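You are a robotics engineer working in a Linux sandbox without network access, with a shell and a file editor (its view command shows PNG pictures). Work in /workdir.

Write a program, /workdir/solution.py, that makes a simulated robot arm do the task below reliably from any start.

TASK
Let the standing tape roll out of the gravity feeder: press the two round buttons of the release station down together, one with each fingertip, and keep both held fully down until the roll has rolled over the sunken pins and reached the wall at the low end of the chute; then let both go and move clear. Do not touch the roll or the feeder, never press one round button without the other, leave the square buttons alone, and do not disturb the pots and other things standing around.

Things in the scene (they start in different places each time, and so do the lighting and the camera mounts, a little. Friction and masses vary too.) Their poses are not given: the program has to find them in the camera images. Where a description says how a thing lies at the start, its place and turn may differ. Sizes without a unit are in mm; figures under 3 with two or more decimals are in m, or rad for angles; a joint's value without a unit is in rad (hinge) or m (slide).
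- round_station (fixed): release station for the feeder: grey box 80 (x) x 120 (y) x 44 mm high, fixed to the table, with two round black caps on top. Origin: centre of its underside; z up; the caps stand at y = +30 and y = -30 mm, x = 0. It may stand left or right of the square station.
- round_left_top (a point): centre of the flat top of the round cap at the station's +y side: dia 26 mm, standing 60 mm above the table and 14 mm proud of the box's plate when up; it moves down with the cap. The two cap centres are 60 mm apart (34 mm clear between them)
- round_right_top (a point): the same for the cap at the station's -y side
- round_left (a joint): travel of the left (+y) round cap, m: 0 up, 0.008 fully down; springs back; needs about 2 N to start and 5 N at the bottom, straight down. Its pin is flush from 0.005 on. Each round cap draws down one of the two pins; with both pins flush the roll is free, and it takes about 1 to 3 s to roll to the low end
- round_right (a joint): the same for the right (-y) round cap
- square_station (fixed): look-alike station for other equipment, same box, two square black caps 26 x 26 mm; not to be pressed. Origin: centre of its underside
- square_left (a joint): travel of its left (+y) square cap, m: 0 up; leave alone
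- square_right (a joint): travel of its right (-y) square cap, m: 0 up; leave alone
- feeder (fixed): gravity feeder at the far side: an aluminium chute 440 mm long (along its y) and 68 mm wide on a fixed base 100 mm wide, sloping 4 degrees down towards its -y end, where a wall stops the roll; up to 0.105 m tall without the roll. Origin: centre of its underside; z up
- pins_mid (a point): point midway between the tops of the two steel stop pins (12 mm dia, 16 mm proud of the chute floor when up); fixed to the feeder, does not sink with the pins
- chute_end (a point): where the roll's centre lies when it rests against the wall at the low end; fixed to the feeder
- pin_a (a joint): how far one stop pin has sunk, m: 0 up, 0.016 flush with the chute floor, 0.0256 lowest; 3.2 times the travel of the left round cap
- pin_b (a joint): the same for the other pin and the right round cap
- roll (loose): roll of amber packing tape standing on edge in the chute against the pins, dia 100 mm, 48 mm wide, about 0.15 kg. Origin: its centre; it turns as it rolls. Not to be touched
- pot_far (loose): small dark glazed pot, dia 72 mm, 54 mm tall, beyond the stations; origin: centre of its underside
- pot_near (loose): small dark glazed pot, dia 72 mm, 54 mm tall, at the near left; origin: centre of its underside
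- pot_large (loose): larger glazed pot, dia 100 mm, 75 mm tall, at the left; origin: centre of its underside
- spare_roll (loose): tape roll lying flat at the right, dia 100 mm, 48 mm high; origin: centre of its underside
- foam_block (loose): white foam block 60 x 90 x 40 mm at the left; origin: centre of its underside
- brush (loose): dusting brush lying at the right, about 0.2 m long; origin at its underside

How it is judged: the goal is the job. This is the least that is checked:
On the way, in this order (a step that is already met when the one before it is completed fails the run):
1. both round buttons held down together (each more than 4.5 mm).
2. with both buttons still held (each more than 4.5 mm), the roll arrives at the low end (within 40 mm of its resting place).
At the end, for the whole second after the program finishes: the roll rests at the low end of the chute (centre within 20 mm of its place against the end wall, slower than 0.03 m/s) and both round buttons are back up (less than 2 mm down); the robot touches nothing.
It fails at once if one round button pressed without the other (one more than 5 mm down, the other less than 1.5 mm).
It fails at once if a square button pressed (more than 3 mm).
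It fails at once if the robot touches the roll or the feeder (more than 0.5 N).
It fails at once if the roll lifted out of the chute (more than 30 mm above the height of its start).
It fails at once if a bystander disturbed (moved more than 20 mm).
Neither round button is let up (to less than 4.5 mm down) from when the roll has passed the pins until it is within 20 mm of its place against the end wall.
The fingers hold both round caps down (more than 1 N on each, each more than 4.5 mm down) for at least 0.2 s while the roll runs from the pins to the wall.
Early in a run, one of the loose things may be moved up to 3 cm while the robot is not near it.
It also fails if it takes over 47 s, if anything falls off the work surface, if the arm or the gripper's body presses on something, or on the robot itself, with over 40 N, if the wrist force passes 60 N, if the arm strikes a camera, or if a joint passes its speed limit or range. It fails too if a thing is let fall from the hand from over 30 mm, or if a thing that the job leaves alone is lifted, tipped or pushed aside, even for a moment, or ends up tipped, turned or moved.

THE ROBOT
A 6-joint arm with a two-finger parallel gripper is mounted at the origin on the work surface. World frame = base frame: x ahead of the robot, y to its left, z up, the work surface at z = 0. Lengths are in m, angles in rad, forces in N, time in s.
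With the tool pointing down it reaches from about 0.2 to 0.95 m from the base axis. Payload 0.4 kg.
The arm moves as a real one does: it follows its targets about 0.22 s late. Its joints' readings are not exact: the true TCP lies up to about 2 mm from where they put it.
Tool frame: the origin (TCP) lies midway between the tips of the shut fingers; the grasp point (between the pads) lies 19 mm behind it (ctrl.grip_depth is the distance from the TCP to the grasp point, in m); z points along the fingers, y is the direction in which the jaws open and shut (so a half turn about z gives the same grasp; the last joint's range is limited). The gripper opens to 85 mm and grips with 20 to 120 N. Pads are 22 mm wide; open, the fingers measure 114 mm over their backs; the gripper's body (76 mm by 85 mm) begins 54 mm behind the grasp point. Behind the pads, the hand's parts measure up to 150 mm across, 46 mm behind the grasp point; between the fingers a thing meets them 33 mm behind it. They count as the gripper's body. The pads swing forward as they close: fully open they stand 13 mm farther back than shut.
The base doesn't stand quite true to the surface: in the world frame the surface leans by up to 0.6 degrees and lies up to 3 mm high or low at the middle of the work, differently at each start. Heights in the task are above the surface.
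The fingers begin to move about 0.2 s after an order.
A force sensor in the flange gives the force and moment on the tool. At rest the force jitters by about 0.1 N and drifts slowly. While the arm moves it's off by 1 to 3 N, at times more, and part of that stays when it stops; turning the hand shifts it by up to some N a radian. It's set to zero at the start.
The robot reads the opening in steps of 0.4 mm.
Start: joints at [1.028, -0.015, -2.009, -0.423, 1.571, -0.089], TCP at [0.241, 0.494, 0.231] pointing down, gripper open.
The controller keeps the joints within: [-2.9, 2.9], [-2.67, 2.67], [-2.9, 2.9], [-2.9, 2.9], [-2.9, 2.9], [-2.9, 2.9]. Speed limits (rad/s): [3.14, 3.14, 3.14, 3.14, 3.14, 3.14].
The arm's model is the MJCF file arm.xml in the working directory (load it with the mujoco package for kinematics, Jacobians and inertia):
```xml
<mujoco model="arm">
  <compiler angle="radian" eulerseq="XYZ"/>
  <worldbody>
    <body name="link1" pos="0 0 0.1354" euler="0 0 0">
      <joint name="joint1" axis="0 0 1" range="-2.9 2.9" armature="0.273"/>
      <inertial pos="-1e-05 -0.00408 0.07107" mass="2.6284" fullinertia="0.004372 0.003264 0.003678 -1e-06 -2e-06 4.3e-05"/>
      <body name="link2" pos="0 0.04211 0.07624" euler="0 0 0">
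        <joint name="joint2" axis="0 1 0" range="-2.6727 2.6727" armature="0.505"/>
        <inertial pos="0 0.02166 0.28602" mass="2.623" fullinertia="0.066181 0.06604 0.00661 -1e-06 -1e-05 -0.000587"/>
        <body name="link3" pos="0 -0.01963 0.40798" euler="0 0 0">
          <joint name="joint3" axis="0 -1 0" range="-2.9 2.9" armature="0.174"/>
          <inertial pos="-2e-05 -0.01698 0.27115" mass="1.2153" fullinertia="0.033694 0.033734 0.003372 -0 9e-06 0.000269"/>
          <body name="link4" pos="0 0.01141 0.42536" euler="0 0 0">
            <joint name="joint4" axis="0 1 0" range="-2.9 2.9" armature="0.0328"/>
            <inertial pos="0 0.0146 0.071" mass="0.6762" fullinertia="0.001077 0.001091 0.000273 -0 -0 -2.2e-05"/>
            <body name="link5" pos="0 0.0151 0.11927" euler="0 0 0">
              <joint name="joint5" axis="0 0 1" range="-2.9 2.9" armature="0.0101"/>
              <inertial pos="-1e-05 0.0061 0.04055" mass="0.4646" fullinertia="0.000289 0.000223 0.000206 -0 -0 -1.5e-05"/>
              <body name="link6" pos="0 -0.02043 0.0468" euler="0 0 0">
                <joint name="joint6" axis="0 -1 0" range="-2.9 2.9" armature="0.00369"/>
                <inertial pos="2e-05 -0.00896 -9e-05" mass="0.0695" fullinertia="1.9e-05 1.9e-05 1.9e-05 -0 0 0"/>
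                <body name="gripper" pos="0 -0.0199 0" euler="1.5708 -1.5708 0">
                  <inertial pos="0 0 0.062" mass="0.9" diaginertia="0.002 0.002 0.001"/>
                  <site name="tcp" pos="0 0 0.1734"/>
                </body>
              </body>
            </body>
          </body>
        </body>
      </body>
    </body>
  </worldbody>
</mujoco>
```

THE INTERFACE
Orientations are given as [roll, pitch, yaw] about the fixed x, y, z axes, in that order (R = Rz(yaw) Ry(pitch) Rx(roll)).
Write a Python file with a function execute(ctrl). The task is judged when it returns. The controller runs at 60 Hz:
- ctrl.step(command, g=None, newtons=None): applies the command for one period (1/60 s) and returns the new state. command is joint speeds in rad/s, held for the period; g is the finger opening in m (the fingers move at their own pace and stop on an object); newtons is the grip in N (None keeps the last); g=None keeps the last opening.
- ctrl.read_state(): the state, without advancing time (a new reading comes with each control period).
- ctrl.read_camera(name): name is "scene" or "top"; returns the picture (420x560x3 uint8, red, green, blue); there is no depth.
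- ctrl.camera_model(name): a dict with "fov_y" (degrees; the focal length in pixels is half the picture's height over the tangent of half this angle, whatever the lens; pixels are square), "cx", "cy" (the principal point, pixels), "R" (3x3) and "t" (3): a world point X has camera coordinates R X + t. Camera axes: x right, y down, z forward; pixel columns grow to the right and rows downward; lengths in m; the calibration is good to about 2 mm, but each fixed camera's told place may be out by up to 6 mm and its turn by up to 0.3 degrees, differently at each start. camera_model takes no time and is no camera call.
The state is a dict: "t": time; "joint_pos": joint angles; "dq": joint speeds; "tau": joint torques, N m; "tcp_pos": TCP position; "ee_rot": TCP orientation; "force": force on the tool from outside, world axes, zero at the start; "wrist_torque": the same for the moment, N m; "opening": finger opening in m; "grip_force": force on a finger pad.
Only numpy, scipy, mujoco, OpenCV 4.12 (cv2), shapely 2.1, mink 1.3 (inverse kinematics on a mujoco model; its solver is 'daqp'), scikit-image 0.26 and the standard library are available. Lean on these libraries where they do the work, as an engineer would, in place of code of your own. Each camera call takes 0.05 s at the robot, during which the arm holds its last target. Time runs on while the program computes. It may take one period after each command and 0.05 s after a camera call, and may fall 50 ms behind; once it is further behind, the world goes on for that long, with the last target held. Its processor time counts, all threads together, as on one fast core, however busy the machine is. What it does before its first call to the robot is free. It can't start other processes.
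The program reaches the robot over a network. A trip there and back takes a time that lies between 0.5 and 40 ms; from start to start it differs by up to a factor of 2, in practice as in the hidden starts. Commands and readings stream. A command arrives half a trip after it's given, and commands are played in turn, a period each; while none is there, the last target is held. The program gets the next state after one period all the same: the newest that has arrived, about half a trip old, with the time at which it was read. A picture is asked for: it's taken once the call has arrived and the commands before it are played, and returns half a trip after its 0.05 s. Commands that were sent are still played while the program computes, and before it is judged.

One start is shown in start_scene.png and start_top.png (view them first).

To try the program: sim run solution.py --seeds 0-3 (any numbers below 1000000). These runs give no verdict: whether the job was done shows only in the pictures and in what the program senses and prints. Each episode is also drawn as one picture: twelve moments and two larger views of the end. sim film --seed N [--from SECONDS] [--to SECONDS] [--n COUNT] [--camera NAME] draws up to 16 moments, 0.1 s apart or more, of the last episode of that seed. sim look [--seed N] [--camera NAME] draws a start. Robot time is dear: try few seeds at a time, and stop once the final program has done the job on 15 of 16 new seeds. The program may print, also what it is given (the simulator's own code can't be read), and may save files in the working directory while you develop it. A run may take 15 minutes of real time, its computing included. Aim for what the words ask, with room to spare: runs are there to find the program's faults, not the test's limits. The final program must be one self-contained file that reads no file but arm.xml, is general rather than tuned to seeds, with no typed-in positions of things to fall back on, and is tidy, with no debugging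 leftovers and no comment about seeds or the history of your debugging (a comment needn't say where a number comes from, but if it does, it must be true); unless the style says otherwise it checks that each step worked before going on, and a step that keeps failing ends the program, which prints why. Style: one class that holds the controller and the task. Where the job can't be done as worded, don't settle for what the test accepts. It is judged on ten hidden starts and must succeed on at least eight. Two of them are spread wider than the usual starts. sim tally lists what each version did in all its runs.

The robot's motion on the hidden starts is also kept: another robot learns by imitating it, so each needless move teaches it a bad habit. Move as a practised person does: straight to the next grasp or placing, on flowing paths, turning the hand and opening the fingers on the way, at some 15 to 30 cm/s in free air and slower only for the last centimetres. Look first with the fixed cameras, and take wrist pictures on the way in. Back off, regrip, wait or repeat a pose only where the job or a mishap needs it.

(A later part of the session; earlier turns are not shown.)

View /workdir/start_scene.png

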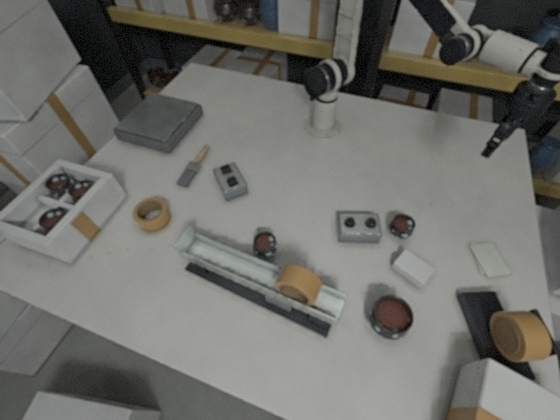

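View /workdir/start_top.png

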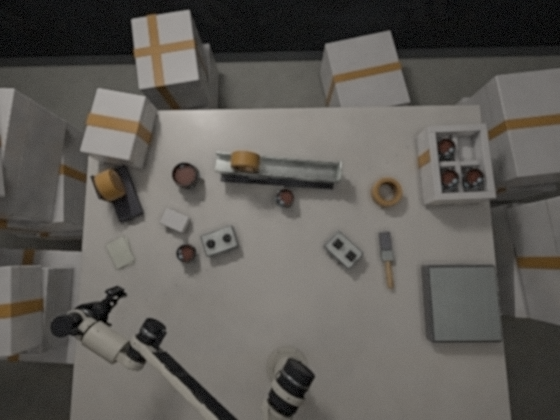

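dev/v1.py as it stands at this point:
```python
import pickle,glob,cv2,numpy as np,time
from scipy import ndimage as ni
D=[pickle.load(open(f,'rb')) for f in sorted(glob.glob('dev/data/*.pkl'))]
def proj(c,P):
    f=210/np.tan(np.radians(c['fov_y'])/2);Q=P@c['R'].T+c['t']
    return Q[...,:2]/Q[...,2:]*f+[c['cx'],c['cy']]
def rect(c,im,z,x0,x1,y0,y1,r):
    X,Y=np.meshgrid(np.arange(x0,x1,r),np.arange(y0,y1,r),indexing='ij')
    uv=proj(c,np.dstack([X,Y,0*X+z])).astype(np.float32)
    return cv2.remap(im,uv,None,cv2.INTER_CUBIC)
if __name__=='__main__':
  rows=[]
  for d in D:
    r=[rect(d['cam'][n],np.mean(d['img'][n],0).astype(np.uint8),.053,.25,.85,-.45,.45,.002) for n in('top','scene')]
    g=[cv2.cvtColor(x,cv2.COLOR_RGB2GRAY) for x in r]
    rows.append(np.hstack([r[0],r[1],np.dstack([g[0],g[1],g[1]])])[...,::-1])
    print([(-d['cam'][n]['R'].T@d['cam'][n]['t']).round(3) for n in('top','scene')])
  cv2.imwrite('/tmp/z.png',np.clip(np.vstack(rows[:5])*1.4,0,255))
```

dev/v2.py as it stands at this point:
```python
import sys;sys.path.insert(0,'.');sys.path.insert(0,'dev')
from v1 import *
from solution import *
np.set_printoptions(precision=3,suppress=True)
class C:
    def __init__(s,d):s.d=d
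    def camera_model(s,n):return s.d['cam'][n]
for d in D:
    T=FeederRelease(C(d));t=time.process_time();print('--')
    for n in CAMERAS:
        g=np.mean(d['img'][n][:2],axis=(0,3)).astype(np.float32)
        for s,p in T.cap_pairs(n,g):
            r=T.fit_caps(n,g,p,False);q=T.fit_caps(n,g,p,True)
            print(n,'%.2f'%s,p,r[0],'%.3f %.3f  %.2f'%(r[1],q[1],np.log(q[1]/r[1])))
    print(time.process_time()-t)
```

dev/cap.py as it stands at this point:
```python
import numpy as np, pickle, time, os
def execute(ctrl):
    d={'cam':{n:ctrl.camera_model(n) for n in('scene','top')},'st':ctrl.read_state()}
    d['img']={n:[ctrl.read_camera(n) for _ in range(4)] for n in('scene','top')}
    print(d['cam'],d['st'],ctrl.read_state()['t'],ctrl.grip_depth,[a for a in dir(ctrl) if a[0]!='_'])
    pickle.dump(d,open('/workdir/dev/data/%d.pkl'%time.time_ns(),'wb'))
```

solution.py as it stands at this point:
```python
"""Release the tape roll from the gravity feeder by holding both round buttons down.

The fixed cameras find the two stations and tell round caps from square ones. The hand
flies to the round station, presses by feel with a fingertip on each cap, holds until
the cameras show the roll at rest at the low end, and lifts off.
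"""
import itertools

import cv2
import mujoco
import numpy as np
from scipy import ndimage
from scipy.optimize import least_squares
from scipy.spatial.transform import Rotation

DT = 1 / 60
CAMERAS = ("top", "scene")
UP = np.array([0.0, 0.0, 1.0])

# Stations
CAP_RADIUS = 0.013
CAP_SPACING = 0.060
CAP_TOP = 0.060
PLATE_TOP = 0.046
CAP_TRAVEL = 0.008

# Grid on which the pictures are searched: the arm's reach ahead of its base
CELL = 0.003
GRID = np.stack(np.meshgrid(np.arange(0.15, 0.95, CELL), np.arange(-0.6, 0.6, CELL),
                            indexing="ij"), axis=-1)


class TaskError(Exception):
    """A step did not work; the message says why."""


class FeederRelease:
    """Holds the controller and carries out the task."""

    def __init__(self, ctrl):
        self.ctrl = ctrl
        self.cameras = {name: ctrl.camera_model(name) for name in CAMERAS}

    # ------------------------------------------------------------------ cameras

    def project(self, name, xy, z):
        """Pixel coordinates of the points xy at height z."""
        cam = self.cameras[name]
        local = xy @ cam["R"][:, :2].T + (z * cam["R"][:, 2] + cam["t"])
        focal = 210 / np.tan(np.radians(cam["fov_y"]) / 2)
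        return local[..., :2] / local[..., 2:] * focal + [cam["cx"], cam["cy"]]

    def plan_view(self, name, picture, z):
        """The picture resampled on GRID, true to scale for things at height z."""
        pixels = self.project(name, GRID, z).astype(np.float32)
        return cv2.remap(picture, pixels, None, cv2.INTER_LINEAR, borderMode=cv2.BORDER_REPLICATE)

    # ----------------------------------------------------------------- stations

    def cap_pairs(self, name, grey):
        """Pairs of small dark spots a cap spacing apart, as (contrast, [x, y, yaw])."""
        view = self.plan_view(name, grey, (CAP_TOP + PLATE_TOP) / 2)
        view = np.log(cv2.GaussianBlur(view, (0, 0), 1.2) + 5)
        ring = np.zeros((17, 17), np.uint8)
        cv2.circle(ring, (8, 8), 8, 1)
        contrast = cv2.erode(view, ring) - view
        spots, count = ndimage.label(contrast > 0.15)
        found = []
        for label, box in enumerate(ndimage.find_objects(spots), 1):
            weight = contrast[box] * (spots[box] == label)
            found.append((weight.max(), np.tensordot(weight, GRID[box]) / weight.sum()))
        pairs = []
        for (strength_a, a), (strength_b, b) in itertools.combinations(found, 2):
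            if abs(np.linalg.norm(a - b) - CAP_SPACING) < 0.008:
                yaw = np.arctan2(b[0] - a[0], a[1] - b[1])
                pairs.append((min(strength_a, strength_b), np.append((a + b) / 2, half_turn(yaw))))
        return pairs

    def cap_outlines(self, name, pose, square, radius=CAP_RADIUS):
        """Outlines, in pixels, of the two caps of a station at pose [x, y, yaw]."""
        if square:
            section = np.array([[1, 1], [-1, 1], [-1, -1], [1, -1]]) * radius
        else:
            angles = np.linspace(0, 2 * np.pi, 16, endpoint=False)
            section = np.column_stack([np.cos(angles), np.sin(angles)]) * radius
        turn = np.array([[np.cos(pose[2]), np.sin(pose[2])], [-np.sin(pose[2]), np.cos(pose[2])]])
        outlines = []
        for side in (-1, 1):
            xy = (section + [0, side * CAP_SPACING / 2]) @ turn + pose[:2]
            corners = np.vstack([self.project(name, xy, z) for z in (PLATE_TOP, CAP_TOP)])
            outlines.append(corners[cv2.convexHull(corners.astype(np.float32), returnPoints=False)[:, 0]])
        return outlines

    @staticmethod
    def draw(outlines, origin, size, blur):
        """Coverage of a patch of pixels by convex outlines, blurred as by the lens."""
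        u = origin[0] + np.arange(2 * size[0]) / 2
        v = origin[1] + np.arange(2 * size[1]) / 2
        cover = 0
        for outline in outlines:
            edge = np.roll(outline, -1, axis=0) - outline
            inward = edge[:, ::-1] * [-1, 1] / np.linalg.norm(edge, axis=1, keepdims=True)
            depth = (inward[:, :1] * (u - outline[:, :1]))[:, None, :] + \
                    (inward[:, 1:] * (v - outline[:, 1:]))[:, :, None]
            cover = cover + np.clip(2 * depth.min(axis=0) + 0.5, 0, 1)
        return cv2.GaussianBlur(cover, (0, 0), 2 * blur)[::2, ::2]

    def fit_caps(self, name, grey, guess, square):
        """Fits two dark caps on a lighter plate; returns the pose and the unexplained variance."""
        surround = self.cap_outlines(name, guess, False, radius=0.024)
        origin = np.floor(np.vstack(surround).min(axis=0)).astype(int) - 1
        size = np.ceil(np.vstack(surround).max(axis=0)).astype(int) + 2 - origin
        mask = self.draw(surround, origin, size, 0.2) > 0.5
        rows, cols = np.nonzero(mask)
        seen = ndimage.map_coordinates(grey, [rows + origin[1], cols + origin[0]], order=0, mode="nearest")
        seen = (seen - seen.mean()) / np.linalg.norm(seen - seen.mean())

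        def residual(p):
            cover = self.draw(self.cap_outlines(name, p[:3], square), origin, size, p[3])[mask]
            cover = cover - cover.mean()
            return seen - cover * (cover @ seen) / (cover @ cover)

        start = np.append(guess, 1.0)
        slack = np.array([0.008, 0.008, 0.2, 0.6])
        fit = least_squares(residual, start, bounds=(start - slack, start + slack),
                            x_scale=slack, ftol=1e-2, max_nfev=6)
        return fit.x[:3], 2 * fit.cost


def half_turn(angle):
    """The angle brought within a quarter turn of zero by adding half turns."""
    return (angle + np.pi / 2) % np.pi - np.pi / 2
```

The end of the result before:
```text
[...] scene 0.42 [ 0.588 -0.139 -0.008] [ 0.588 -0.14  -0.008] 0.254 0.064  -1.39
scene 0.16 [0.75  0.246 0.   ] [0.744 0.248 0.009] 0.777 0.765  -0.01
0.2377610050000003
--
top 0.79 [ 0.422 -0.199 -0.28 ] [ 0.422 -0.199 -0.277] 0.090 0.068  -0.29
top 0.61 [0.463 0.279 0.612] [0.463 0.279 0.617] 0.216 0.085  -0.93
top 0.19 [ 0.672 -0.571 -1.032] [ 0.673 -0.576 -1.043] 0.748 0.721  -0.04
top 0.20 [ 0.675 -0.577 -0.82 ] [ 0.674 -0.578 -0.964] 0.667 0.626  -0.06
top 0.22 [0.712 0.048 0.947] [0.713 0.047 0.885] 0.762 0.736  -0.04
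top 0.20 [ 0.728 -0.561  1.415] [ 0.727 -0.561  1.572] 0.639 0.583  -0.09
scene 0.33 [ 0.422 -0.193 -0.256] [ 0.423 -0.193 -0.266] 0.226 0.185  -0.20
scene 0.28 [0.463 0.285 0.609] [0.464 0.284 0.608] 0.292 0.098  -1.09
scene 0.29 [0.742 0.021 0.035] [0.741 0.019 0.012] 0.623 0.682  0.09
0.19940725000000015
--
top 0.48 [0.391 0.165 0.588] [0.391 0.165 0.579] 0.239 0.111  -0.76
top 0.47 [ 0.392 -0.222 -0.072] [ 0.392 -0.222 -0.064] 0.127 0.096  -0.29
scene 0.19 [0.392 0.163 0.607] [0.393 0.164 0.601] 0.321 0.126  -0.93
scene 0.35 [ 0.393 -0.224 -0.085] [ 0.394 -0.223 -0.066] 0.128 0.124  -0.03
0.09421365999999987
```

```bash
cd /workdir; cat > dev/v3.py <<'E'
import sys;sys.path.insert(0,'.');sys.path.insert(0,'dev')
from v1 import *
from solution import *
class C:
    def __init__(s,d):s.d=d
    def camera_model(s,n):return s.d['cam'][n]
rows=[]
for d in D:
    T=FeederRelease(C(d));row=[]
    for n in CAMERAS:
        g=np.mean(d['img'][n],axis=(0,3)).astype(np.float32)
        ps=sorted([T.fit_caps(n,g,p,True) for s,p in T.cap_pairs(n,g)],key=lambda r:r[1])[:2]
        for p,_ in sorted(ps,key=lambda r:r[0][1]):
            u,v=T.project(n,p[:2],.05).round().astype(int)
            row.append(cv2.resize(g[v-16:v+16,u-26:u+26]*1.7,None,fx=7,fy=7,interpolation=cv2.INTER_CUBIC))
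    rows.append(np.hstack(row))
cv2.imwrite('/tmp/z.png',np.clip(np.vstack(rows[:6]),0,255).astype(np.uint8))
E
python dev/v3.py
```

View /tmp/z.png

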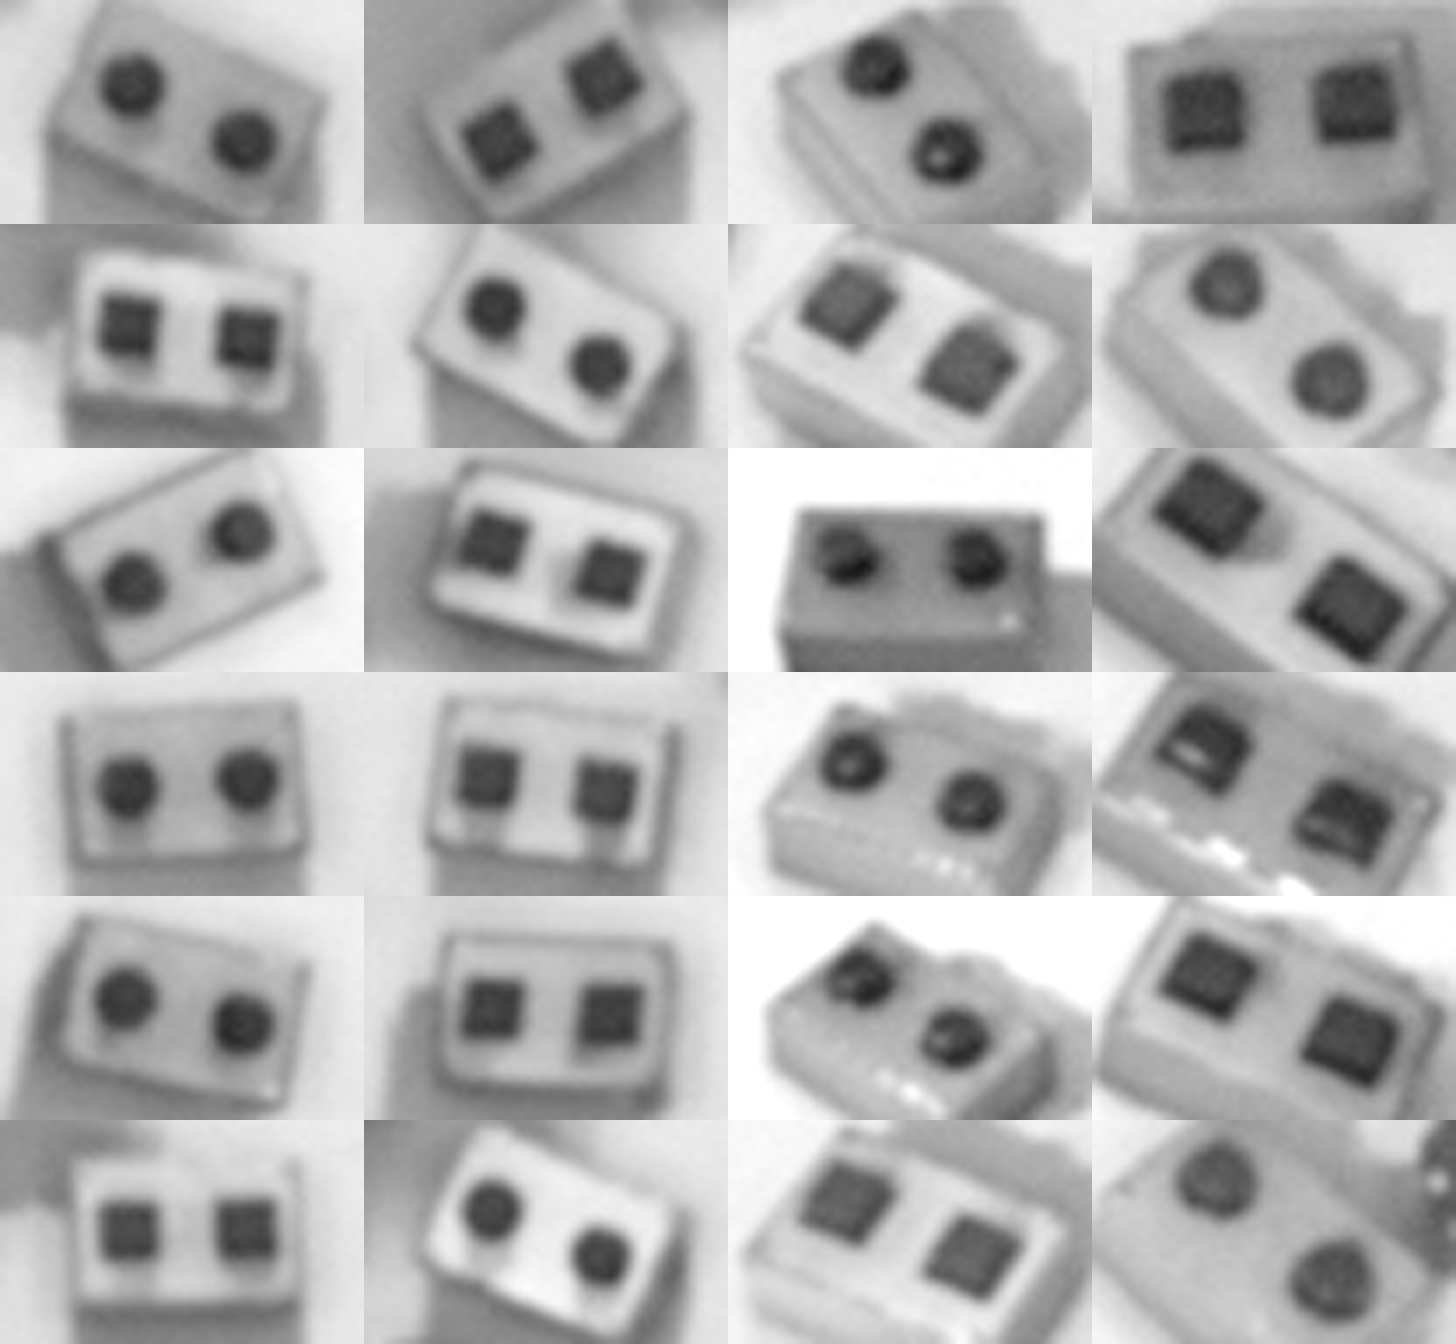

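```bash
cd /workdir; python - <<'E'
s=open('solution.py').read()
s=s.replace('''square, radius=CAP_RADIUS):
        """Outlines, in pixels, of the two caps of a station at pose [x, y, yaw]."""''','''square, collar):
        """Outlines, in pixels, of a station's caps at pose [x, y, yaw], with dark collars of that radius."""''')
s=s.replace("[1, -1]]) * radius","[1, -1]])").replace("np.sin(angles)]) * radius","np.sin(angles)])")
s=s.replace('''            xy = (section + [0, side * CAP_SPACING / 2]) @ turn + pose[:2]
            corners = np.vstack([self.project(name, xy, z) for z in (PLATE_TOP, CAP_TOP)])
''','''            centre = pose[:2] + turn[1] * side * CAP_SPACING / 2
            corners = np.vstack([self.project(name, centre + radius * section @ turn, z)
                                 for radius, z in ((collar, PLATE_TOP), (CAP_RADIUS, CAP_TOP))])
''')
s=s.replace("radius=0.024","collar=0.026").replace("p[:3], square), origin","p[:3], square, p[4]), origin")
s=s.replace("np.append(guess, 1.0)","np.append(guess, [1.0, 0.016])").replace("0.2, 0.6])","0.2, 0.6, 0.004])").replace("return fit.x[:3],","return fit.x,")
open('solution.py','w').write(s)
E
sed -i 's/print(n,/if q[1]<.4: print(n,/; s/,p,r\[0\],/,r[0]*[1,1,1,1,1e3],q[0][3:]*[1,1e3],/' dev/v2.py; OMP_NUM_THREADS=1 python dev/v2.py
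```

```text
--
top 0.67 [ 0.434 -0.157 -0.467  0.96  16.159] [ 1.277 13.569] 0.045 0.071  0.45
top 0.51 [ 0.515  0.069  0.544  0.956 18.291] [ 0.92  15.983] 0.091 0.060  -0.41
scene 0.61 [ 0.431 -0.152 -0.464  0.971 15.851] [ 1.324 12.002] 0.054 0.092  0.53
scene 0.38 [ 0.509  0.072  0.556  1.068 18.999] [ 1.047 16.241] 0.094 0.050  -0.62
0.35219570000000006
--
top 0.82 [ 0.449  0.166 -0.481  0.995 16.031] [ 1.316 13.78 ] 0.044 0.061  0.34
top 0.72 [ 0.618 -0.146 -0.099  1.077 17.777] [ 0.928 14.485] 0.104 0.066  -0.46
scene 0.45 [ 0.443  0.163 -0.475  0.908 16.499] [ 1.333 12.634] 0.023 0.080  1.26
scene 0.37 [ 0.615 -0.148 -0.093  0.945 19.293] [ 0.834 14.928] 0.088 0.052  -0.51
0.2808208630000001
--
top 0.46 [ 0.411 -0.204  0.457  1.043 16.184] [ 1.359 13.009] 0.153 0.165  0.07
top 0.49 [ 0.555  0.291 -0.246  1.283 18.493] [ 1.158 15.631] 0.110 0.077  -0.36
top 0.30 [ 0.757 -0.576 -1.382  1.395 19.988] [ 1.46 19.89] 0.401 0.338  -0.17
scene 0.60 [ 0.423 -0.207  0.444  1.209 14.715] [ 1.584 12.01 ] 0.117 0.155  0.28
scene 0.51 [ 0.564  0.285 -0.228  1.287 19.349] [ 1.118 16.395] 0.142 0.116  -0.20
0.3719946399999998
--
top 0.75 [ 0.409 -0.154  0.084  1.039 16.191] [ 1.516 14.413] 0.041 0.074  0.58
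top 0.57 [ 0.456  0.219 -0.107  0.998 17.485] [ 1.053 15.479] 0.092 0.086  -0.07
top 0.22 [ 0.774 -0.528 -1.352  1.596 19.999] [ 1.534 19.823] 0.450 0.389  -0.14
scene 0.53 [ 0.416 -0.146  0.08   0.931 16.274] [ 1.008 12.008] 0.051 0.071  0.33
scene 0.46 [ 0.459  0.223 -0.102  1.072 17.89 ] [ 1.059 15.796] 0.192 0.136  -0.34
0.33699608000000003
--
top 0.72 [ 0.399 -0.17  -0.223  0.98  15.939] [ 1.254 12.964] 0.039 0.068  0.55
top 0.65 [ 0.492  0.193 -0.06   1.093 17.992] [ 1.018 15.785] 0.083 0.048  -0.55
top 0.18 [ 0.696 -0.529 -1.49   1.6   19.988] [ 1.6   19.825] 0.383 0.332  -0.14
scene 0.58 [ 0.402 -0.174 -0.208  1.053 16.836] [ 1.145 12.006] 0.094 0.098  0.05
scene 0.41 [ 0.492  0.192 -0.053  1.059 19.264] [ 0.94  16.364] 0.141 0.088  -0.47
0.31113460199999987
--
top 0.85 [ 0.493  0.2   -0.43   0.973 15.587] [ 1.369 13.548] 0.045 0.077  0.53
top 0.62 [ 0.589 -0.138 -0.023  1.053 17.682] [ 0.956 15.011] 0.072 0.046  -0.44
top 0.21 [ 0.705 -0.53  -1.059  1.599 20.   ] [ 1.328 19.984] 0.465 0.358  -0.26
scene 0.36 [ 0.487  0.199 -0.427  0.931 16.896] [ 1.254 13.107] 0.037 0.084  0.83
scene 0.42 [ 0.585 -0.144  0.003  1.089 19.684] [ 0.881 15.25 ] 0.096 0.034  -1.04
0.35320861899999967
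--
top 0.79 [ 0.422 -0.2   -0.277  1.045 16.14 ] [ 1.44  13.397] 0.034 0.061  0.58
top 0.61 [ 0.464  0.281  0.615  1.023 17.842] [ 0.92  15.141] 0.100 0.059  -0.53
scene 0.33 [ 0.421 -0.195 -0.269  0.947 17.   ] [ 1.13  12.245] 0.042 0.090  0.76
scene 0.28 [ 0.46   0.285  0.605  0.981 19.374] [ 0.912 15.511] 0.079 0.038  -0.72
0.23609293200000003
--
top 0.48 [ 0.391  0.166  0.576  1.057 17.821] [ 0.946 15.467] 0.104 0.070  -0.39
top 0.47 [ 0.392 -0.223 -0.064  1.069 16.873] [ 1.591 14.929] 0.050 0.076  0.42
scene 0.19 [ 0.389  0.164  0.588  0.917 19.632] [ 0.775 15.836] 0.129 0.047  -1.00
scene 0.35 [ 0.392 -0.224 -0.055  0.934 16.885] [ 1.233 12.62 ] 0.058 0.110  0.64
0.09442942899999984
```

```bash
cd /workdir; cat > dev/v4.py <<'E'
import sys;sys.path.insert(0,'.');sys.path.insert(0,'dev')
from v1 import *
from solution import *
np.set_printoptions(precision=3,suppress=True)
class C:
    def __init__(s,d):s.d=d
    def camera_model(s,n):return s.d['cam'][n]
rows=[]
for d in D:
    T=FeederRelease(C(d));row=[];print('--')
    for n in CAMERAS:
        v=T.plan_view(n,d['img'][n][0],.12)
        hsv=cv2.cvtColor(cv2.GaussianBlur(v,(0,0),1),cv2.COLOR_RGB2HSV)
        m=cv2.inRange(hsv,(10,80,45),(26,255,255))
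        m2=cv2.morphologyEx(m,cv2.MORPH_OPEN,cv2.getStructuringElement(cv2.MORPH_ELLIPSE,(11,11)))
        k,l,st,c=cv2.connectedComponentsWithStats(m2)
        for i in range(1,k):print(n,GRID[l==i].mean(0),round(st[i,4]*.09),st[i,2:4]*3,np.median(hsv[l==i],0))
        o=v[...,::-1].copy();o[m>0]=(0,0,255);o[m2>0]=(0,255,0);row.append(o)
    rows.append(np.hstack(row))
cv2.imwrite('/tmp/z.png',np.hstack([np.vstack(rows[:4]),np.vstack(rows[4:8])]))
E
python dev/v4.py
```

View /tmp/z.png

```text
--
top [ 0.554 -0.31 ] 16 [54 45] [ 16. 113. 101.]
top [0.628 0.577] 42 [ 54 111] [ 16. 126.  95.]
top [0.695 0.152] 62 [102  72] [ 17.  138.  119.5]
top [0.84  0.539] 53 [126  81] [ 17. 130. 125.]
top [0.941 0.409] 6 [36 21] [ 16.  135.5  49. ]
scene [0.649 0.575] 44 [ 54 102] [17. 93. 96.]
scene [ 0.627 -0.306] 8 [33 33] [16. 90. 86.]
scene [ 0.659 -0.249] 22 [54 57] [ 18.  99. 120.]
scene [0.679 0.151] 58 [90 72] [ 18. 107. 123.]
scene [ 0.778 -0.426] 23 [81 42] [ 18. 105. 115.]
--
top [0.628 0.577] 43 [ 54 111] [ 16. 121.  92.]
top [0.729 0.187] 62 [102  75] [ 17. 134. 116.]
top [0.845 0.549] 42 [105  63] [ 17. 128. 131.]
top [0.941 0.408] 5 [33 21] [ 15. 130.  47.]
scene [0.654 0.574] 48 [ 57 108] [ 16.  90. 101.]
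scene [ 0.67  -0.224] 14 [45 45] [ 18.  92. 129.]
scene [0.713 0.184] 53 [90 72] [ 18. 102. 128.]
--
top [ 0.572 -0.34 ] 9 [36 36] [ 15. 122.  95.]
top [0.62  0.577] 43 [ 54 114] [ 16. 117. 104.]
top [0.71  0.075] 54 [99 69] [ 17. 127. 116.]
top [0.827 0.536] 55 [132  87] [ 17.  131.5 110. ]
top [0.942 0.426] 4 [33 18] [ 17. 152.  53.]
scene [ 0.602 -0.298] 22 [54 60] [ 14. 111.  70.]
scene [ 0.632 -0.246] 22 [48 63] [17. 98. 96.]
scene [0.662 0.571] 53 [ 60 108] [ 17.  94. 110.]
scene [0.71  0.071] 56 [96 75] [ 18. 109. 105.]
scene [ 0.809 -0.432] 25 [81 42] [ 17. 108.  85.]
--
top [0.625 0.574] 51 [ 63 114] [ 17. 125.  95.]
top [0.727 0.087] 60 [105  66] [ 17. 138. 120.]
top [0.836 0.539] 52 [126  75] [ 17. 129. 130.]
top [0.942 0.402] 4 [33 18] [ 16.5 139.   50.5]
scene [ 0.545 -0.318] 21 [60 57] [ 16.  88. 101.]
scene [ 0.59  -0.274] 28 [63 66] [ 17. 100. 131.]
scene [0.654 0.572] 51 [ 60 105] [ 16.  97. 105.]
scene [0.718 0.091] 58 [96 72] [ 17. 110. 135.]
scene [ 0.809 -0.383] 21 [72 42] [ 17. 102. 119.]
--
top [0.627 0.574] 49 [ 63 114] [ 17. 120. 102.]
top [ 0.693 -0.27 ] 12 [45 39] [ 16. 107. 107.]
top [0.745 0.1  ] 61 [99 72] [ 17. 127. 114.]
top [0.835 0.533] 58 [138  87] [ 17. 129. 116.]
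scene [0.657 0.571] 54 [ 60 108] [ 17.  91. 123.]
scene [0.739 0.099] 54 [93 72] [ 18. 108. 133.]
scene [ 0.758 -0.41 ] 16 [54 42] [17. 98. 97.]
scene [ 0.78  -0.277] 19 [42 63] [ 16.  100.   83.5]
--
top [ 0.552 -0.334] 13 [48 39] [ 17. 112. 101.]
top [0.625 0.575] 46 [ 60 114] [ 16.  124.   94.5]
top [0.747 0.215] 59 [102  66] [ 17. 139. 124.]
top [0.832 0.535] 54 [132  81] [ 17. 127. 133.]
top [0.942 0.408] 4 [33 18] [ 16. 132.  56.]
scene [0.651 0.573] 50 [ 57 105] [ 16.  96. 103.]
scene [ 0.667 -0.282] 23 [54 60] [ 18.  96. 136.]
scene [0.732 0.215] 54 [90 69] [ 17. 107. 138.]
--
top [0.621 0.576] 45 [ 57 114] [ 17. 125.  89.]
top [ 0.657 -0.462] 11 [39 39] [ 17. 111.  94.]
top [ 0.737 -0.002] 61 [99 72] [ 17. 136. 121.]
top [0.836 0.541] 50 [120  75] [ 17. 125. 134.]
scene [ 0.626 -0.263] 24 [54 63] [ 17.  99. 112.]
scene [0.65  0.574] 48 [ 57 105] [17. 96. 86.]
scene [ 0.724 -0.   ] 53 [93 66] [ 17. 108. 128.]
--
top [0.622 0.575] 46 [ 57 114] [ 16. 124.  76.]
top [ 0.681 -0.435] 11 [39 39] [ 16.  109.5 115. ]
top [ 0.729 -0.014] 59 [99 75] [ 16. 111. 118.]
top [0.829 0.53 ] 54 [138  87] [ 16. 111. 158.]
scene [ 0.592 -0.328] 77 [108 102] [ 17.  99. 103.]
scene [0.655 0.575] 47 [ 57 105] [ 16. 105.  66.]
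scene [ 0.72  -0.016] 56 [99 72] [ 17. 106. 136.]
```

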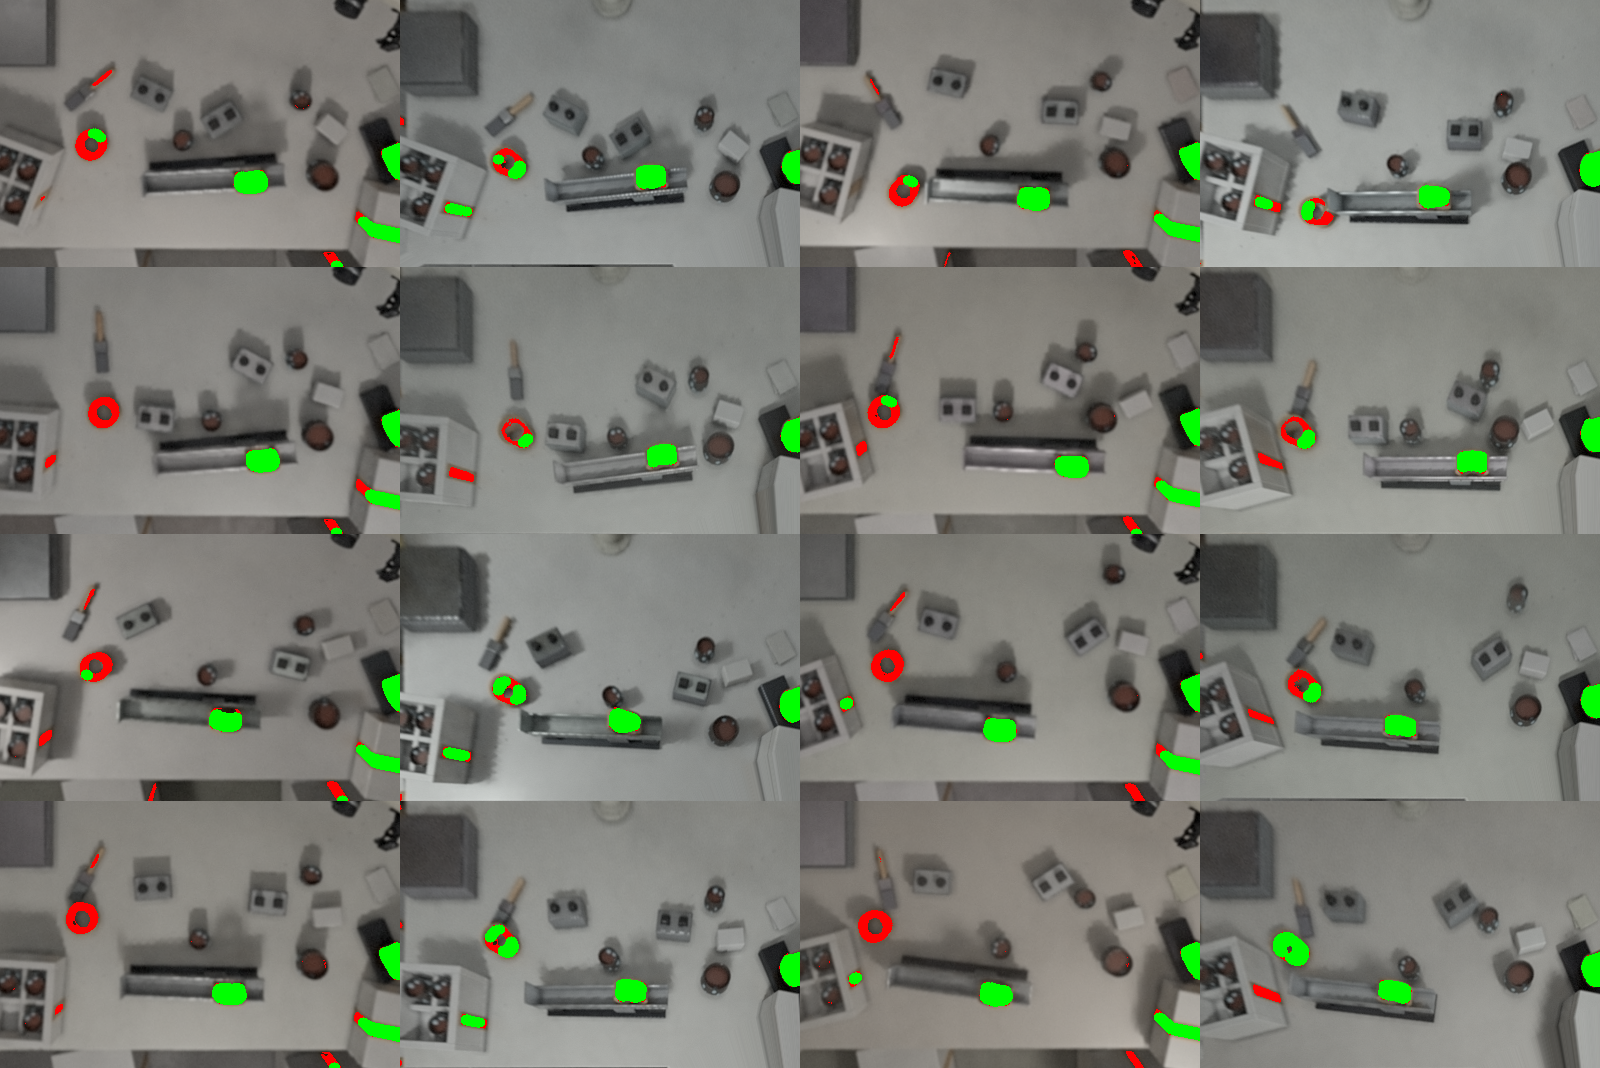

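```bash
cd /workdir; python - <<'E'
s=open('solution.py').read()
s=s.replace('''CAP_TRAVEL = 0.008
''','''CAP_TRAVEL = 0.008
COLLAR_RADIUS = 0.016  # dark rim at the foot of each cap, as seen in the pictures

# Roll
ROLL_HEIGHT = 0.125    # about the height of its centre in the chute
MIN_RUN = 0.22         # half the chute; the run from the pins to the wall is longer

# Hand
OPENING = 0.053        # puts the middles of the fingertips a cap spacing apart
TIP_SETBACK = 0.0035   # how far the fingertips stand behind the TCP at that opening
TOUCH_Z = CAP_TOP - TIP_SETBACK
CRUISE = 0.28
CREEP = 0.015
ACCEL = 0.5
HOLD_FORCE = 16.0      # both caps are at the bottom from 10 N on
''')
s=s.replace('''for name in CAMERAS}
''','''for name in CAMERAS}
        self.state = ctrl.read_state()
        self.q = np.array(self.state["joint_pos"])
        self.force_zero = 0.0

    def run(self):
        station, roll, other_amber = self.survey()
        self.approach(station)
        try:
            self.press()
            self.hold_until_arrival(roll, other_amber)
        finally:
            self.lift_off()
        print("Done: the roll rests at the low end and the buttons are released.")
''',1)
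s=s.replace('''        self.ctrl = ctrl
''','''        self.model = mujoco.MjModel.from_xml_path("arm.xml")
        self.data = mujoco.MjData(self.model)
        self.ctrl = ctrl
''')
s=s.replace("square, collar):","square, collar=COLLAR_RADIUS):").replace("square, p[4])","square)").replace("[1.0, 0.016]","1.0").replace("0.6, 0.004]","0.6]").replace("return fit.x,","return fit.x[:3],")
s=s.replace('''

def half_turn''','''
    def find_round_station(self, pictures):
        """Pose [x, y, yaw] of the station whose caps both cameras see as round."""
        grey = {name: picture.mean(axis=2) for name, picture in pictures.items()}
        matches = []
        for (strength_a, a), (strength_b, b) in itertools.product(
                *(self.cap_pairs(name, grey[name]) for name in CAMERAS)):
            if np.linalg.norm(a[:2] - b[:2]) < 0.03 and abs(half_turn(a[2] - b[2])) < 0.2:
                matches.append((strength_a + strength_b, a, b))
        stations = []
        for _, *guesses in sorted(matches, key=lambda match: -match[0]):
            if any(np.linalg.norm(guesses[0][:2] - pose[:2]) < 0.06 for _, pose in stations):
                continue
            fits = [[self.fit_caps(name, grey[name], guess, square) for square in (False, True)]
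                    for name, guess in zip(CAMERAS, guesses)]
            misfit = np.array([[fit[1] for fit in view] for view in fits])
            if misfit.min(axis=1).mean() > 0.3:
                continue
            top, scene = fits[0][0][0], fits[1][0][0]
            gap = np.append(scene[:2] - top[:2], half_turn(scene[2] - top[2]))
            stations.append((np.log(misfit[:, 1] / misfit[:, 0]).mean(), top + 0.4 * gap))
            if len(stations) == 2:
                break
        stations.sort(key=lambda station: -station[0])
        roundness = [station[0] for station in stations]
        print("roundness", np.round(roundness, 2), [s[1].round(3) for s in stations])
        if len(stations) == 2 and roundness[0] - roundness[1] > 0.3 or stations and roundness[0] > 0.4:
            return stations[0][1]
        raise TaskError("no station with clearly round caps was found")

    # --------------------------------------------------------------------- roll

    def amber(self, name, picture):
        """Mask on GRID of what is amber, with the table's colour taken as grey."""
        view = cv2.GaussianBlur(self.plan_view(name, picture, ROLL_HEIGHT), (0, 0), 1)
        table = np.median(view[::8, ::8].reshape(-1, 3), axis=0)
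        hsv = cv2.cvtColor(cv2.transform(view, np.diag(table.mean() / table)), cv2.COLOR_RGB2HSV)
        return cv2.inRange(hsv, (10, 70, 40), (28, 255, 255)) > 0

    @staticmethod
    def solid_blobs(mask):
        """The parts of a mask that are thick and large enough to be a roll, each as a mask."""
        disc = cv2.getStructuringElement(cv2.MORPH_ELLIPSE, (9, 9))
        solid = cv2.morphologyEx(mask.astype(np.uint8), cv2.MORPH_OPEN, disc)
        count, labels, stats, _ = cv2.connectedComponentsWithStats(solid)
        return [labels == i for i in range(1, count) if stats[i, cv2.CC_STAT_AREA] * CELL**2 > 0.0015]

    def find_roll(self, pictures):
        """Where the scene camera sees the standing roll, and its mask of all else that is amber."""
        top, scene = (self.amber(name, pictures[name].astype(np.uint8)) for name in CAMERAS)
        # Both views overlap only for things at the roll's height, and it stands along the chute.
        standing = [blob for blob in self.solid_blobs(top & scene)
                    if np.ptp(GRID[blob][:, 1]) > np.ptp(GRID[blob][:, 0])]
        if not standing:
            raise TaskError("the standing roll was not found")
        labels, _ = ndimage.label(scene)
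        roll = labels == np.bincount(labels[max(standing, key=np.sum)]).argmax()
        return GRID[roll].mean(axis=0), ndimage.binary_dilation(scene & ~roll, iterations=2)

    def track_roll(self, last, other_amber):
        """Where the roll is now, or None if it is not seen near its last place."""
        mask = self.amber("scene", self.ctrl.read_camera("scene")) & ~other_amber
        places = [GRID[blob].mean(axis=0) for blob in self.solid_blobs(mask)]
        places = [place for place in places if abs(place[0] - last[0]) < 0.08]
        return min(places, key=lambda place: np.linalg.norm(place - last), default=None)

    # ---------------------------------------------------------------------- arm

    def commanded_pose(self):
        """TCP position and orientation for the joint targets given so far."""
        self.data.qpos[:] = self.q
        mujoco.mj_kinematics(self.model, self.data)
        mujoco.mj_comPos(self.model, self.data)
        return self.data.site_xpos[0].copy(), Rotation.from_matrix(self.data.site_xmat[0].reshape(3, 3))

    def step_to(self, position, rotation):
        """Moves the joint targets to a nearby TCP pose in one period."""
        here, facing = self.commanded_pose()
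        jacobian = np.zeros((6, 6))
        mujoco.mj_jacSite(self.model, self.data, jacobian[:3], jacobian[3:], 0)
        error = np.concatenate([position - here, (rotation * facing.inv()).as_rotvec()])
        speeds = np.linalg.solve(jacobian.T @ jacobian + 1e-5 * np.eye(6), jacobian.T @ error) / DT
        speeds /= max(1.0, np.abs(speeds).max() / 2.0)
        self.q += speeds * DT
        self.state = self.ctrl.step(speeds, g=OPENING)

    def step_down(self, speed):
        position, rotation = self.commanded_pose()
        self.step_to(position - speed * DT * UP, rotation)

    def follow(self, points, rotation, end_speed=0.0):
        """Runs along a Bezier curve from the present pose, turning to the rotation on the way."""
        start, facing = self.commanded_pose()
        curve = BPoly(np.vstack([start, points])[:, None], [0, 1])
        knots = np.linspace(0, 1, 200)
        arc = np.append(0, np.cumsum(np.linalg.norm(np.diff(curve(knots), axis=0), axis=1)))
        turn = (rotation * facing.inv()).as_rotvec()
        done = speed = 0.0
        while done < arc[-1]:
            braking = np.sqrt(end_speed**2 + ACCEL * (arc[-1] - done))
            speed = min(speed + ACCEL * DT, CRUISE, braking)
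            done = min(done + speed * DT, arc[-1])
            share = min(done / arc[-1] / 0.85, 1.0)
            self.step_to(curve(np.interp(done, arc, knots)),
                         Rotation.from_rotvec(turn * share**2 * (3 - 2 * share)) * facing)
            yield

    def push(self):
        """Upward force on the fingertips."""
        return self.state["force"][2] - self.force_zero

    # -------------------------------------------------------------------- steps

    def survey(self):
        """Finds the round station and the roll, averaging in more pictures while in doubt."""
        frames = {name: [] for name in CAMERAS}
        for _ in range(3):
            for name in 2 * CAMERAS:
                frames[name].append(self.ctrl.read_camera(name))
            pictures = {name: np.mean(frames[name], axis=0, dtype=np.float32) for name in CAMERAS}
            try:
                return self.find_round_station(pictures), *self.find_roll(pictures)
            except TaskError as error:
                problem = error
        raise problem

    def approach(self, station):
        """One arc from the start to just above the caps, ending in a vertical descent."""
        start, _ = self.commanded_pose()
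        bearing = np.arctan2(station[1], station[0])
        rotation = Rotation.from_euler("xyz", [np.pi, 0, bearing + half_turn(station[2] - bearing)])
        above = np.append(station[:2], start[2])
        hover = np.append(station[:2], TOUCH_Z + 0.012)
        for _ in self.follow([(start + above) / 2, above, (above + hover) / 2, hover], rotation, CREEP):
            pass
        print("goal", hover, self.state["t"])

    def press(self):
        for i in range(200):
            if i == 20:
                self.force_zero = self.state["force"][2]
            self.step_down(CREEP if i < 20 else np.clip(0.001 * (HOLD_FORCE - self.push()), -0.005, CREEP))
            if i > 20 and self.push() > 13:
                break

    def hold_until_arrival(self, start, other_amber):
        last = start
        for i in range(24):
            for _ in range(4):
                self.step_down(np.clip(0.0005 * (HOLD_FORCE - self.push()), -0.005, CREEP))
            p = self.track_roll(last, other_amber)
            last = last if p is None else p
            print("%.2f" % self.state["t"], p if p is None else (p - start).round(4), self.push().round(1))

    def lift_off(self):
        here, rotation = self.commanded_pose()
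        for _ in self.follow([here + 0.08 * UP], rotation):
            pass
        for _ in range(15):
            self.step_down(0)


def half_turn''')
s=s.replace("from scipy.optimize","from scipy.interpolate import BPoly\nfrom scipy.optimize")
s+='''

def execute(ctrl):
    try:
        FeederRelease(ctrl).run()
    except TaskError as error:
        print(f"Stopped: {error}.")
'''
open('solution.py','w').write(s)
E
cat > dev/wrap.py <<'E'

_execute=execute
def execute(ctrl):
    import pickle,time
    class W:
        def __init__(s): s.log=[];s.img=[]
        def __getattr__(s,k): return getattr(ctrl,k)
        def step(s,c,**k):
            r=ctrl.step(c,**k);s.log.append((np.array(c),r));return r
        def read_camera(s,n):
            r=ctrl.read_camera(n);s.img.append((n,len(s.log),r));return r
    w=W();q0=ctrl.read_state()['joint_pos']
    _execute(w)
    pickle.dump(dict(q0=q0,log=w.log,img=w.img,cam={n:ctrl.camera_model(n) for n in CAMERAS}),open('/workdir/dev/logs/%d.pkl'%time.time_ns(),'wb'))
E
mkdir -p dev/logs; cat > dev/v5.py <<'E'
import sys;sys.path.insert(0,'.');sys.path.insert(0,'dev')
from v1 import *
from solution import *
class C:
    def __init__(s,d):s.d=d;s.i=0
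    def camera_model(s,n):return s.d['cam'][n]
    def read_state(s):return s.d['st']
    def read_camera(s,n):s.i+=1;return s.d['img'][n][s.i//2%4]
for d in D:
    t=time.process_time();r=FeederRelease(C(d)).survey();print(r[:2],time.process_time()-t)
E
OMP_NUM_THREADS=1 python dev/v5.py && cat solution.py dev/wrap.py > dev/logged.py && sim run dev/logged.py --seeds 0-1
```

```text
roundness [ 0.78 -0.96] [array([ 0.433, -0.155, -0.467]), array([0.514, 0.07 , 0.547])]
(array([ 0.43302326, -0.15497653, -0.46655745]), array([0.68208599, 0.15181831])) 0.126315387
roundness [ 1.07 -0.74] [array([ 0.447,  0.165, -0.479]), array([ 0.617, -0.146, -0.097])]
(array([ 0.44692178,  0.16472111, -0.47937042]), array([0.71730677, 0.18412782])) 0.110986158
roundness [ 0.36 -0.6 ] [array([ 0.416, -0.205,  0.453]), array([ 0.56 ,  0.288, -0.241])]
(array([ 0.41597015, -0.20549566,  0.45274447]), array([0.71217411, 0.071625  ])) 0.10934512600000001
roundness [ 0.78 -0.34] [array([ 0.412, -0.151,  0.082]), array([ 0.457,  0.22 , -0.106])]
(array([ 0.41192989, -0.15072753,  0.08205037]), array([0.72088606, 0.09246927])) 0.09924447300000006
roundness [ 0.57 -0.83] [array([ 0.4  , -0.172, -0.217]), array([ 0.493,  0.193, -0.055])]
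(array([ 0.40038174, -0.17187916, -0.2166244 ]), array([0.74200909, 0.10124091])) 0.1004838440000001
roundness [ 0.82 -1.06] [array([ 0.491,  0.2  , -0.429]), array([ 0.588, -0.14 , -0.013])]
(array([ 0.49103961,  0.19952958, -0.42850988]), array([0.73523077, 0.21496389])) 0.099862224
roundness [ 0.89 -1.08] [array([ 0.422, -0.198, -0.275]), array([0.463, 0.282, 0.611])]
(array([ 0.42201802, -0.1981349 , -0.27508645]), array([0.72645899, 0.00152366])) 0.09685222000000016
roundness [ 0.57 -1.09] [array([ 0.392, -0.223, -0.062]), array([0.391, 0.165, 0.585])]
(array([ 0.39225014, -0.22347586, -0.06168648]), array([ 0.7222684, -0.0146227])) 0.09991728499999986
seed 0: ran (10.22 s, 0.07 s of it while the program computed)
  peaks (forces smoothed over 0.04 s; joint_speed as a share of its limit): {'wrist_N': 31.33, 'joint_speed': 0.33}
  printed:
    roundness [ 1.08 -0.76] [array([ 0.447,  0.165, -0.478]), array([ 0.617, -0.146, -0.096])]
    goal [0.44691484 0.16471556 0.0685    ] 2.825
    4.53 [ 0.0141 -0.1181] 18.0
    4.67 [ 0.0214 -0.1612] 24.7
    4.80 [ 0.0278 -0.21  ] 25.3
    4.93 [ 0.0348 -0.2629] 25.4
    5.08 [ 0.0351 -0.2647] 20.4
    5.21 [ 0.0358 -0.2678] 20.9
    5.34 [ 0.0357 -0.2677] 21.1
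    5.48 [ 0.0356 -0.2678] 21.1
    5.62 [ 0.0355 -0.2675] 21.6
    5.75 [ 0.0356 -0.2674] 19.8
    5.89 [ 0.0354 -0.2677] 18.3
    6.03 [ 0.0354 -0.2676] 17.2
    6.16 [ 0.0355 -0.2677] 16.5
    6.30 [ 0.0357 -0.2676] 16.1
    6.43 [ 0.0356 -0.2678] 16.0
    6.57 [ 0.0359 -0.2678] 15.7
    6.71 [ 0.0356 -0.2675] 15.7
    6.84 [ 0.0357 -0.2677] 15.8
    6.97 [ 0.0356 -0.2676] 15.8
    7.12 [ 0.0355 -0.2675] 15.8
    7.25 [ 0.0353 -0.2675] 15.8
    7.38 [ 0.0354 -0.2676] 15.9
    7.53 [ 0.0352 -0.2677] 15.8
    7.66 [ 0.0354 -0.2676] 15.8
    Done: the roll rests at the low end and the buttons are released.
seed 1: ran (11.83 s, 0.07 s of it while the program computed)
  peaks (forces smoothed over 0.04 s; joint_speed as a share of its limit): {'wrist_N': 35.86, 'joint_speed': 0.25}
  printed:
    roundness [ 0.37 -0.59] [array([ 0.416, -0.206,  0.451]), array([ 0.56 ,  0.288, -0.242])]
    goal [ 0.41593847 -0.20564853  0.0685    ] 3.9917
    5.81 [-0.0009 -0.1023] 20.7
    5.96 [-0.0024 -0.1456] 28.5
    6.11 [-0.0036 -0.198 ] 29.5
    6.26 [-0.0047 -0.2557] 29.3
    6.41 [-0.0048 -0.2548] 24.6
    6.55 [-0.0055 -0.26  ] 24.4
    6.70 [-0.0056 -0.2594] 24.4
    6.85 [-0.0053 -0.2594] 21.8
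    7.00 [-0.0053 -0.2595] 19.2
    7.15 [-0.0057 -0.2597] 17.4
    7.30 [-0.0054 -0.2595] 16.0
    7.45 [-0.0056 -0.2598] 15.6
    7.60 [-0.0056 -0.2599] 15.6
    7.75 [-0.0055 -0.2595] 15.6
    7.90 [-0.0055 -0.2594] 15.5
    8.05 [-0.0054 -0.2594] 15.5
    8.19 [-0.0054 -0.2597] 15.5
    8.34 [-0.0053 -0.2595] 15.6
    8.49 [-0.0056 -0.2599] 15.5
    8.64 [-0.0054 -0.2594] 15.6
    8.79 [-0.0056 -0.2598] 15.6
    8.94 [-0.0054 -0.2599] 15.7
    9.09 [-0.0056 -0.2594] 15.5
    9.23 [-0.0055 -0.2596] 15.6
    Done: the roll rests at the low end and the buttons are released.
seed 0 drawn, picture: /workdir/pics/film_10_0.png
seed 1 drawn, picture: /workdir/pics/film_10_1.png
2 run
```

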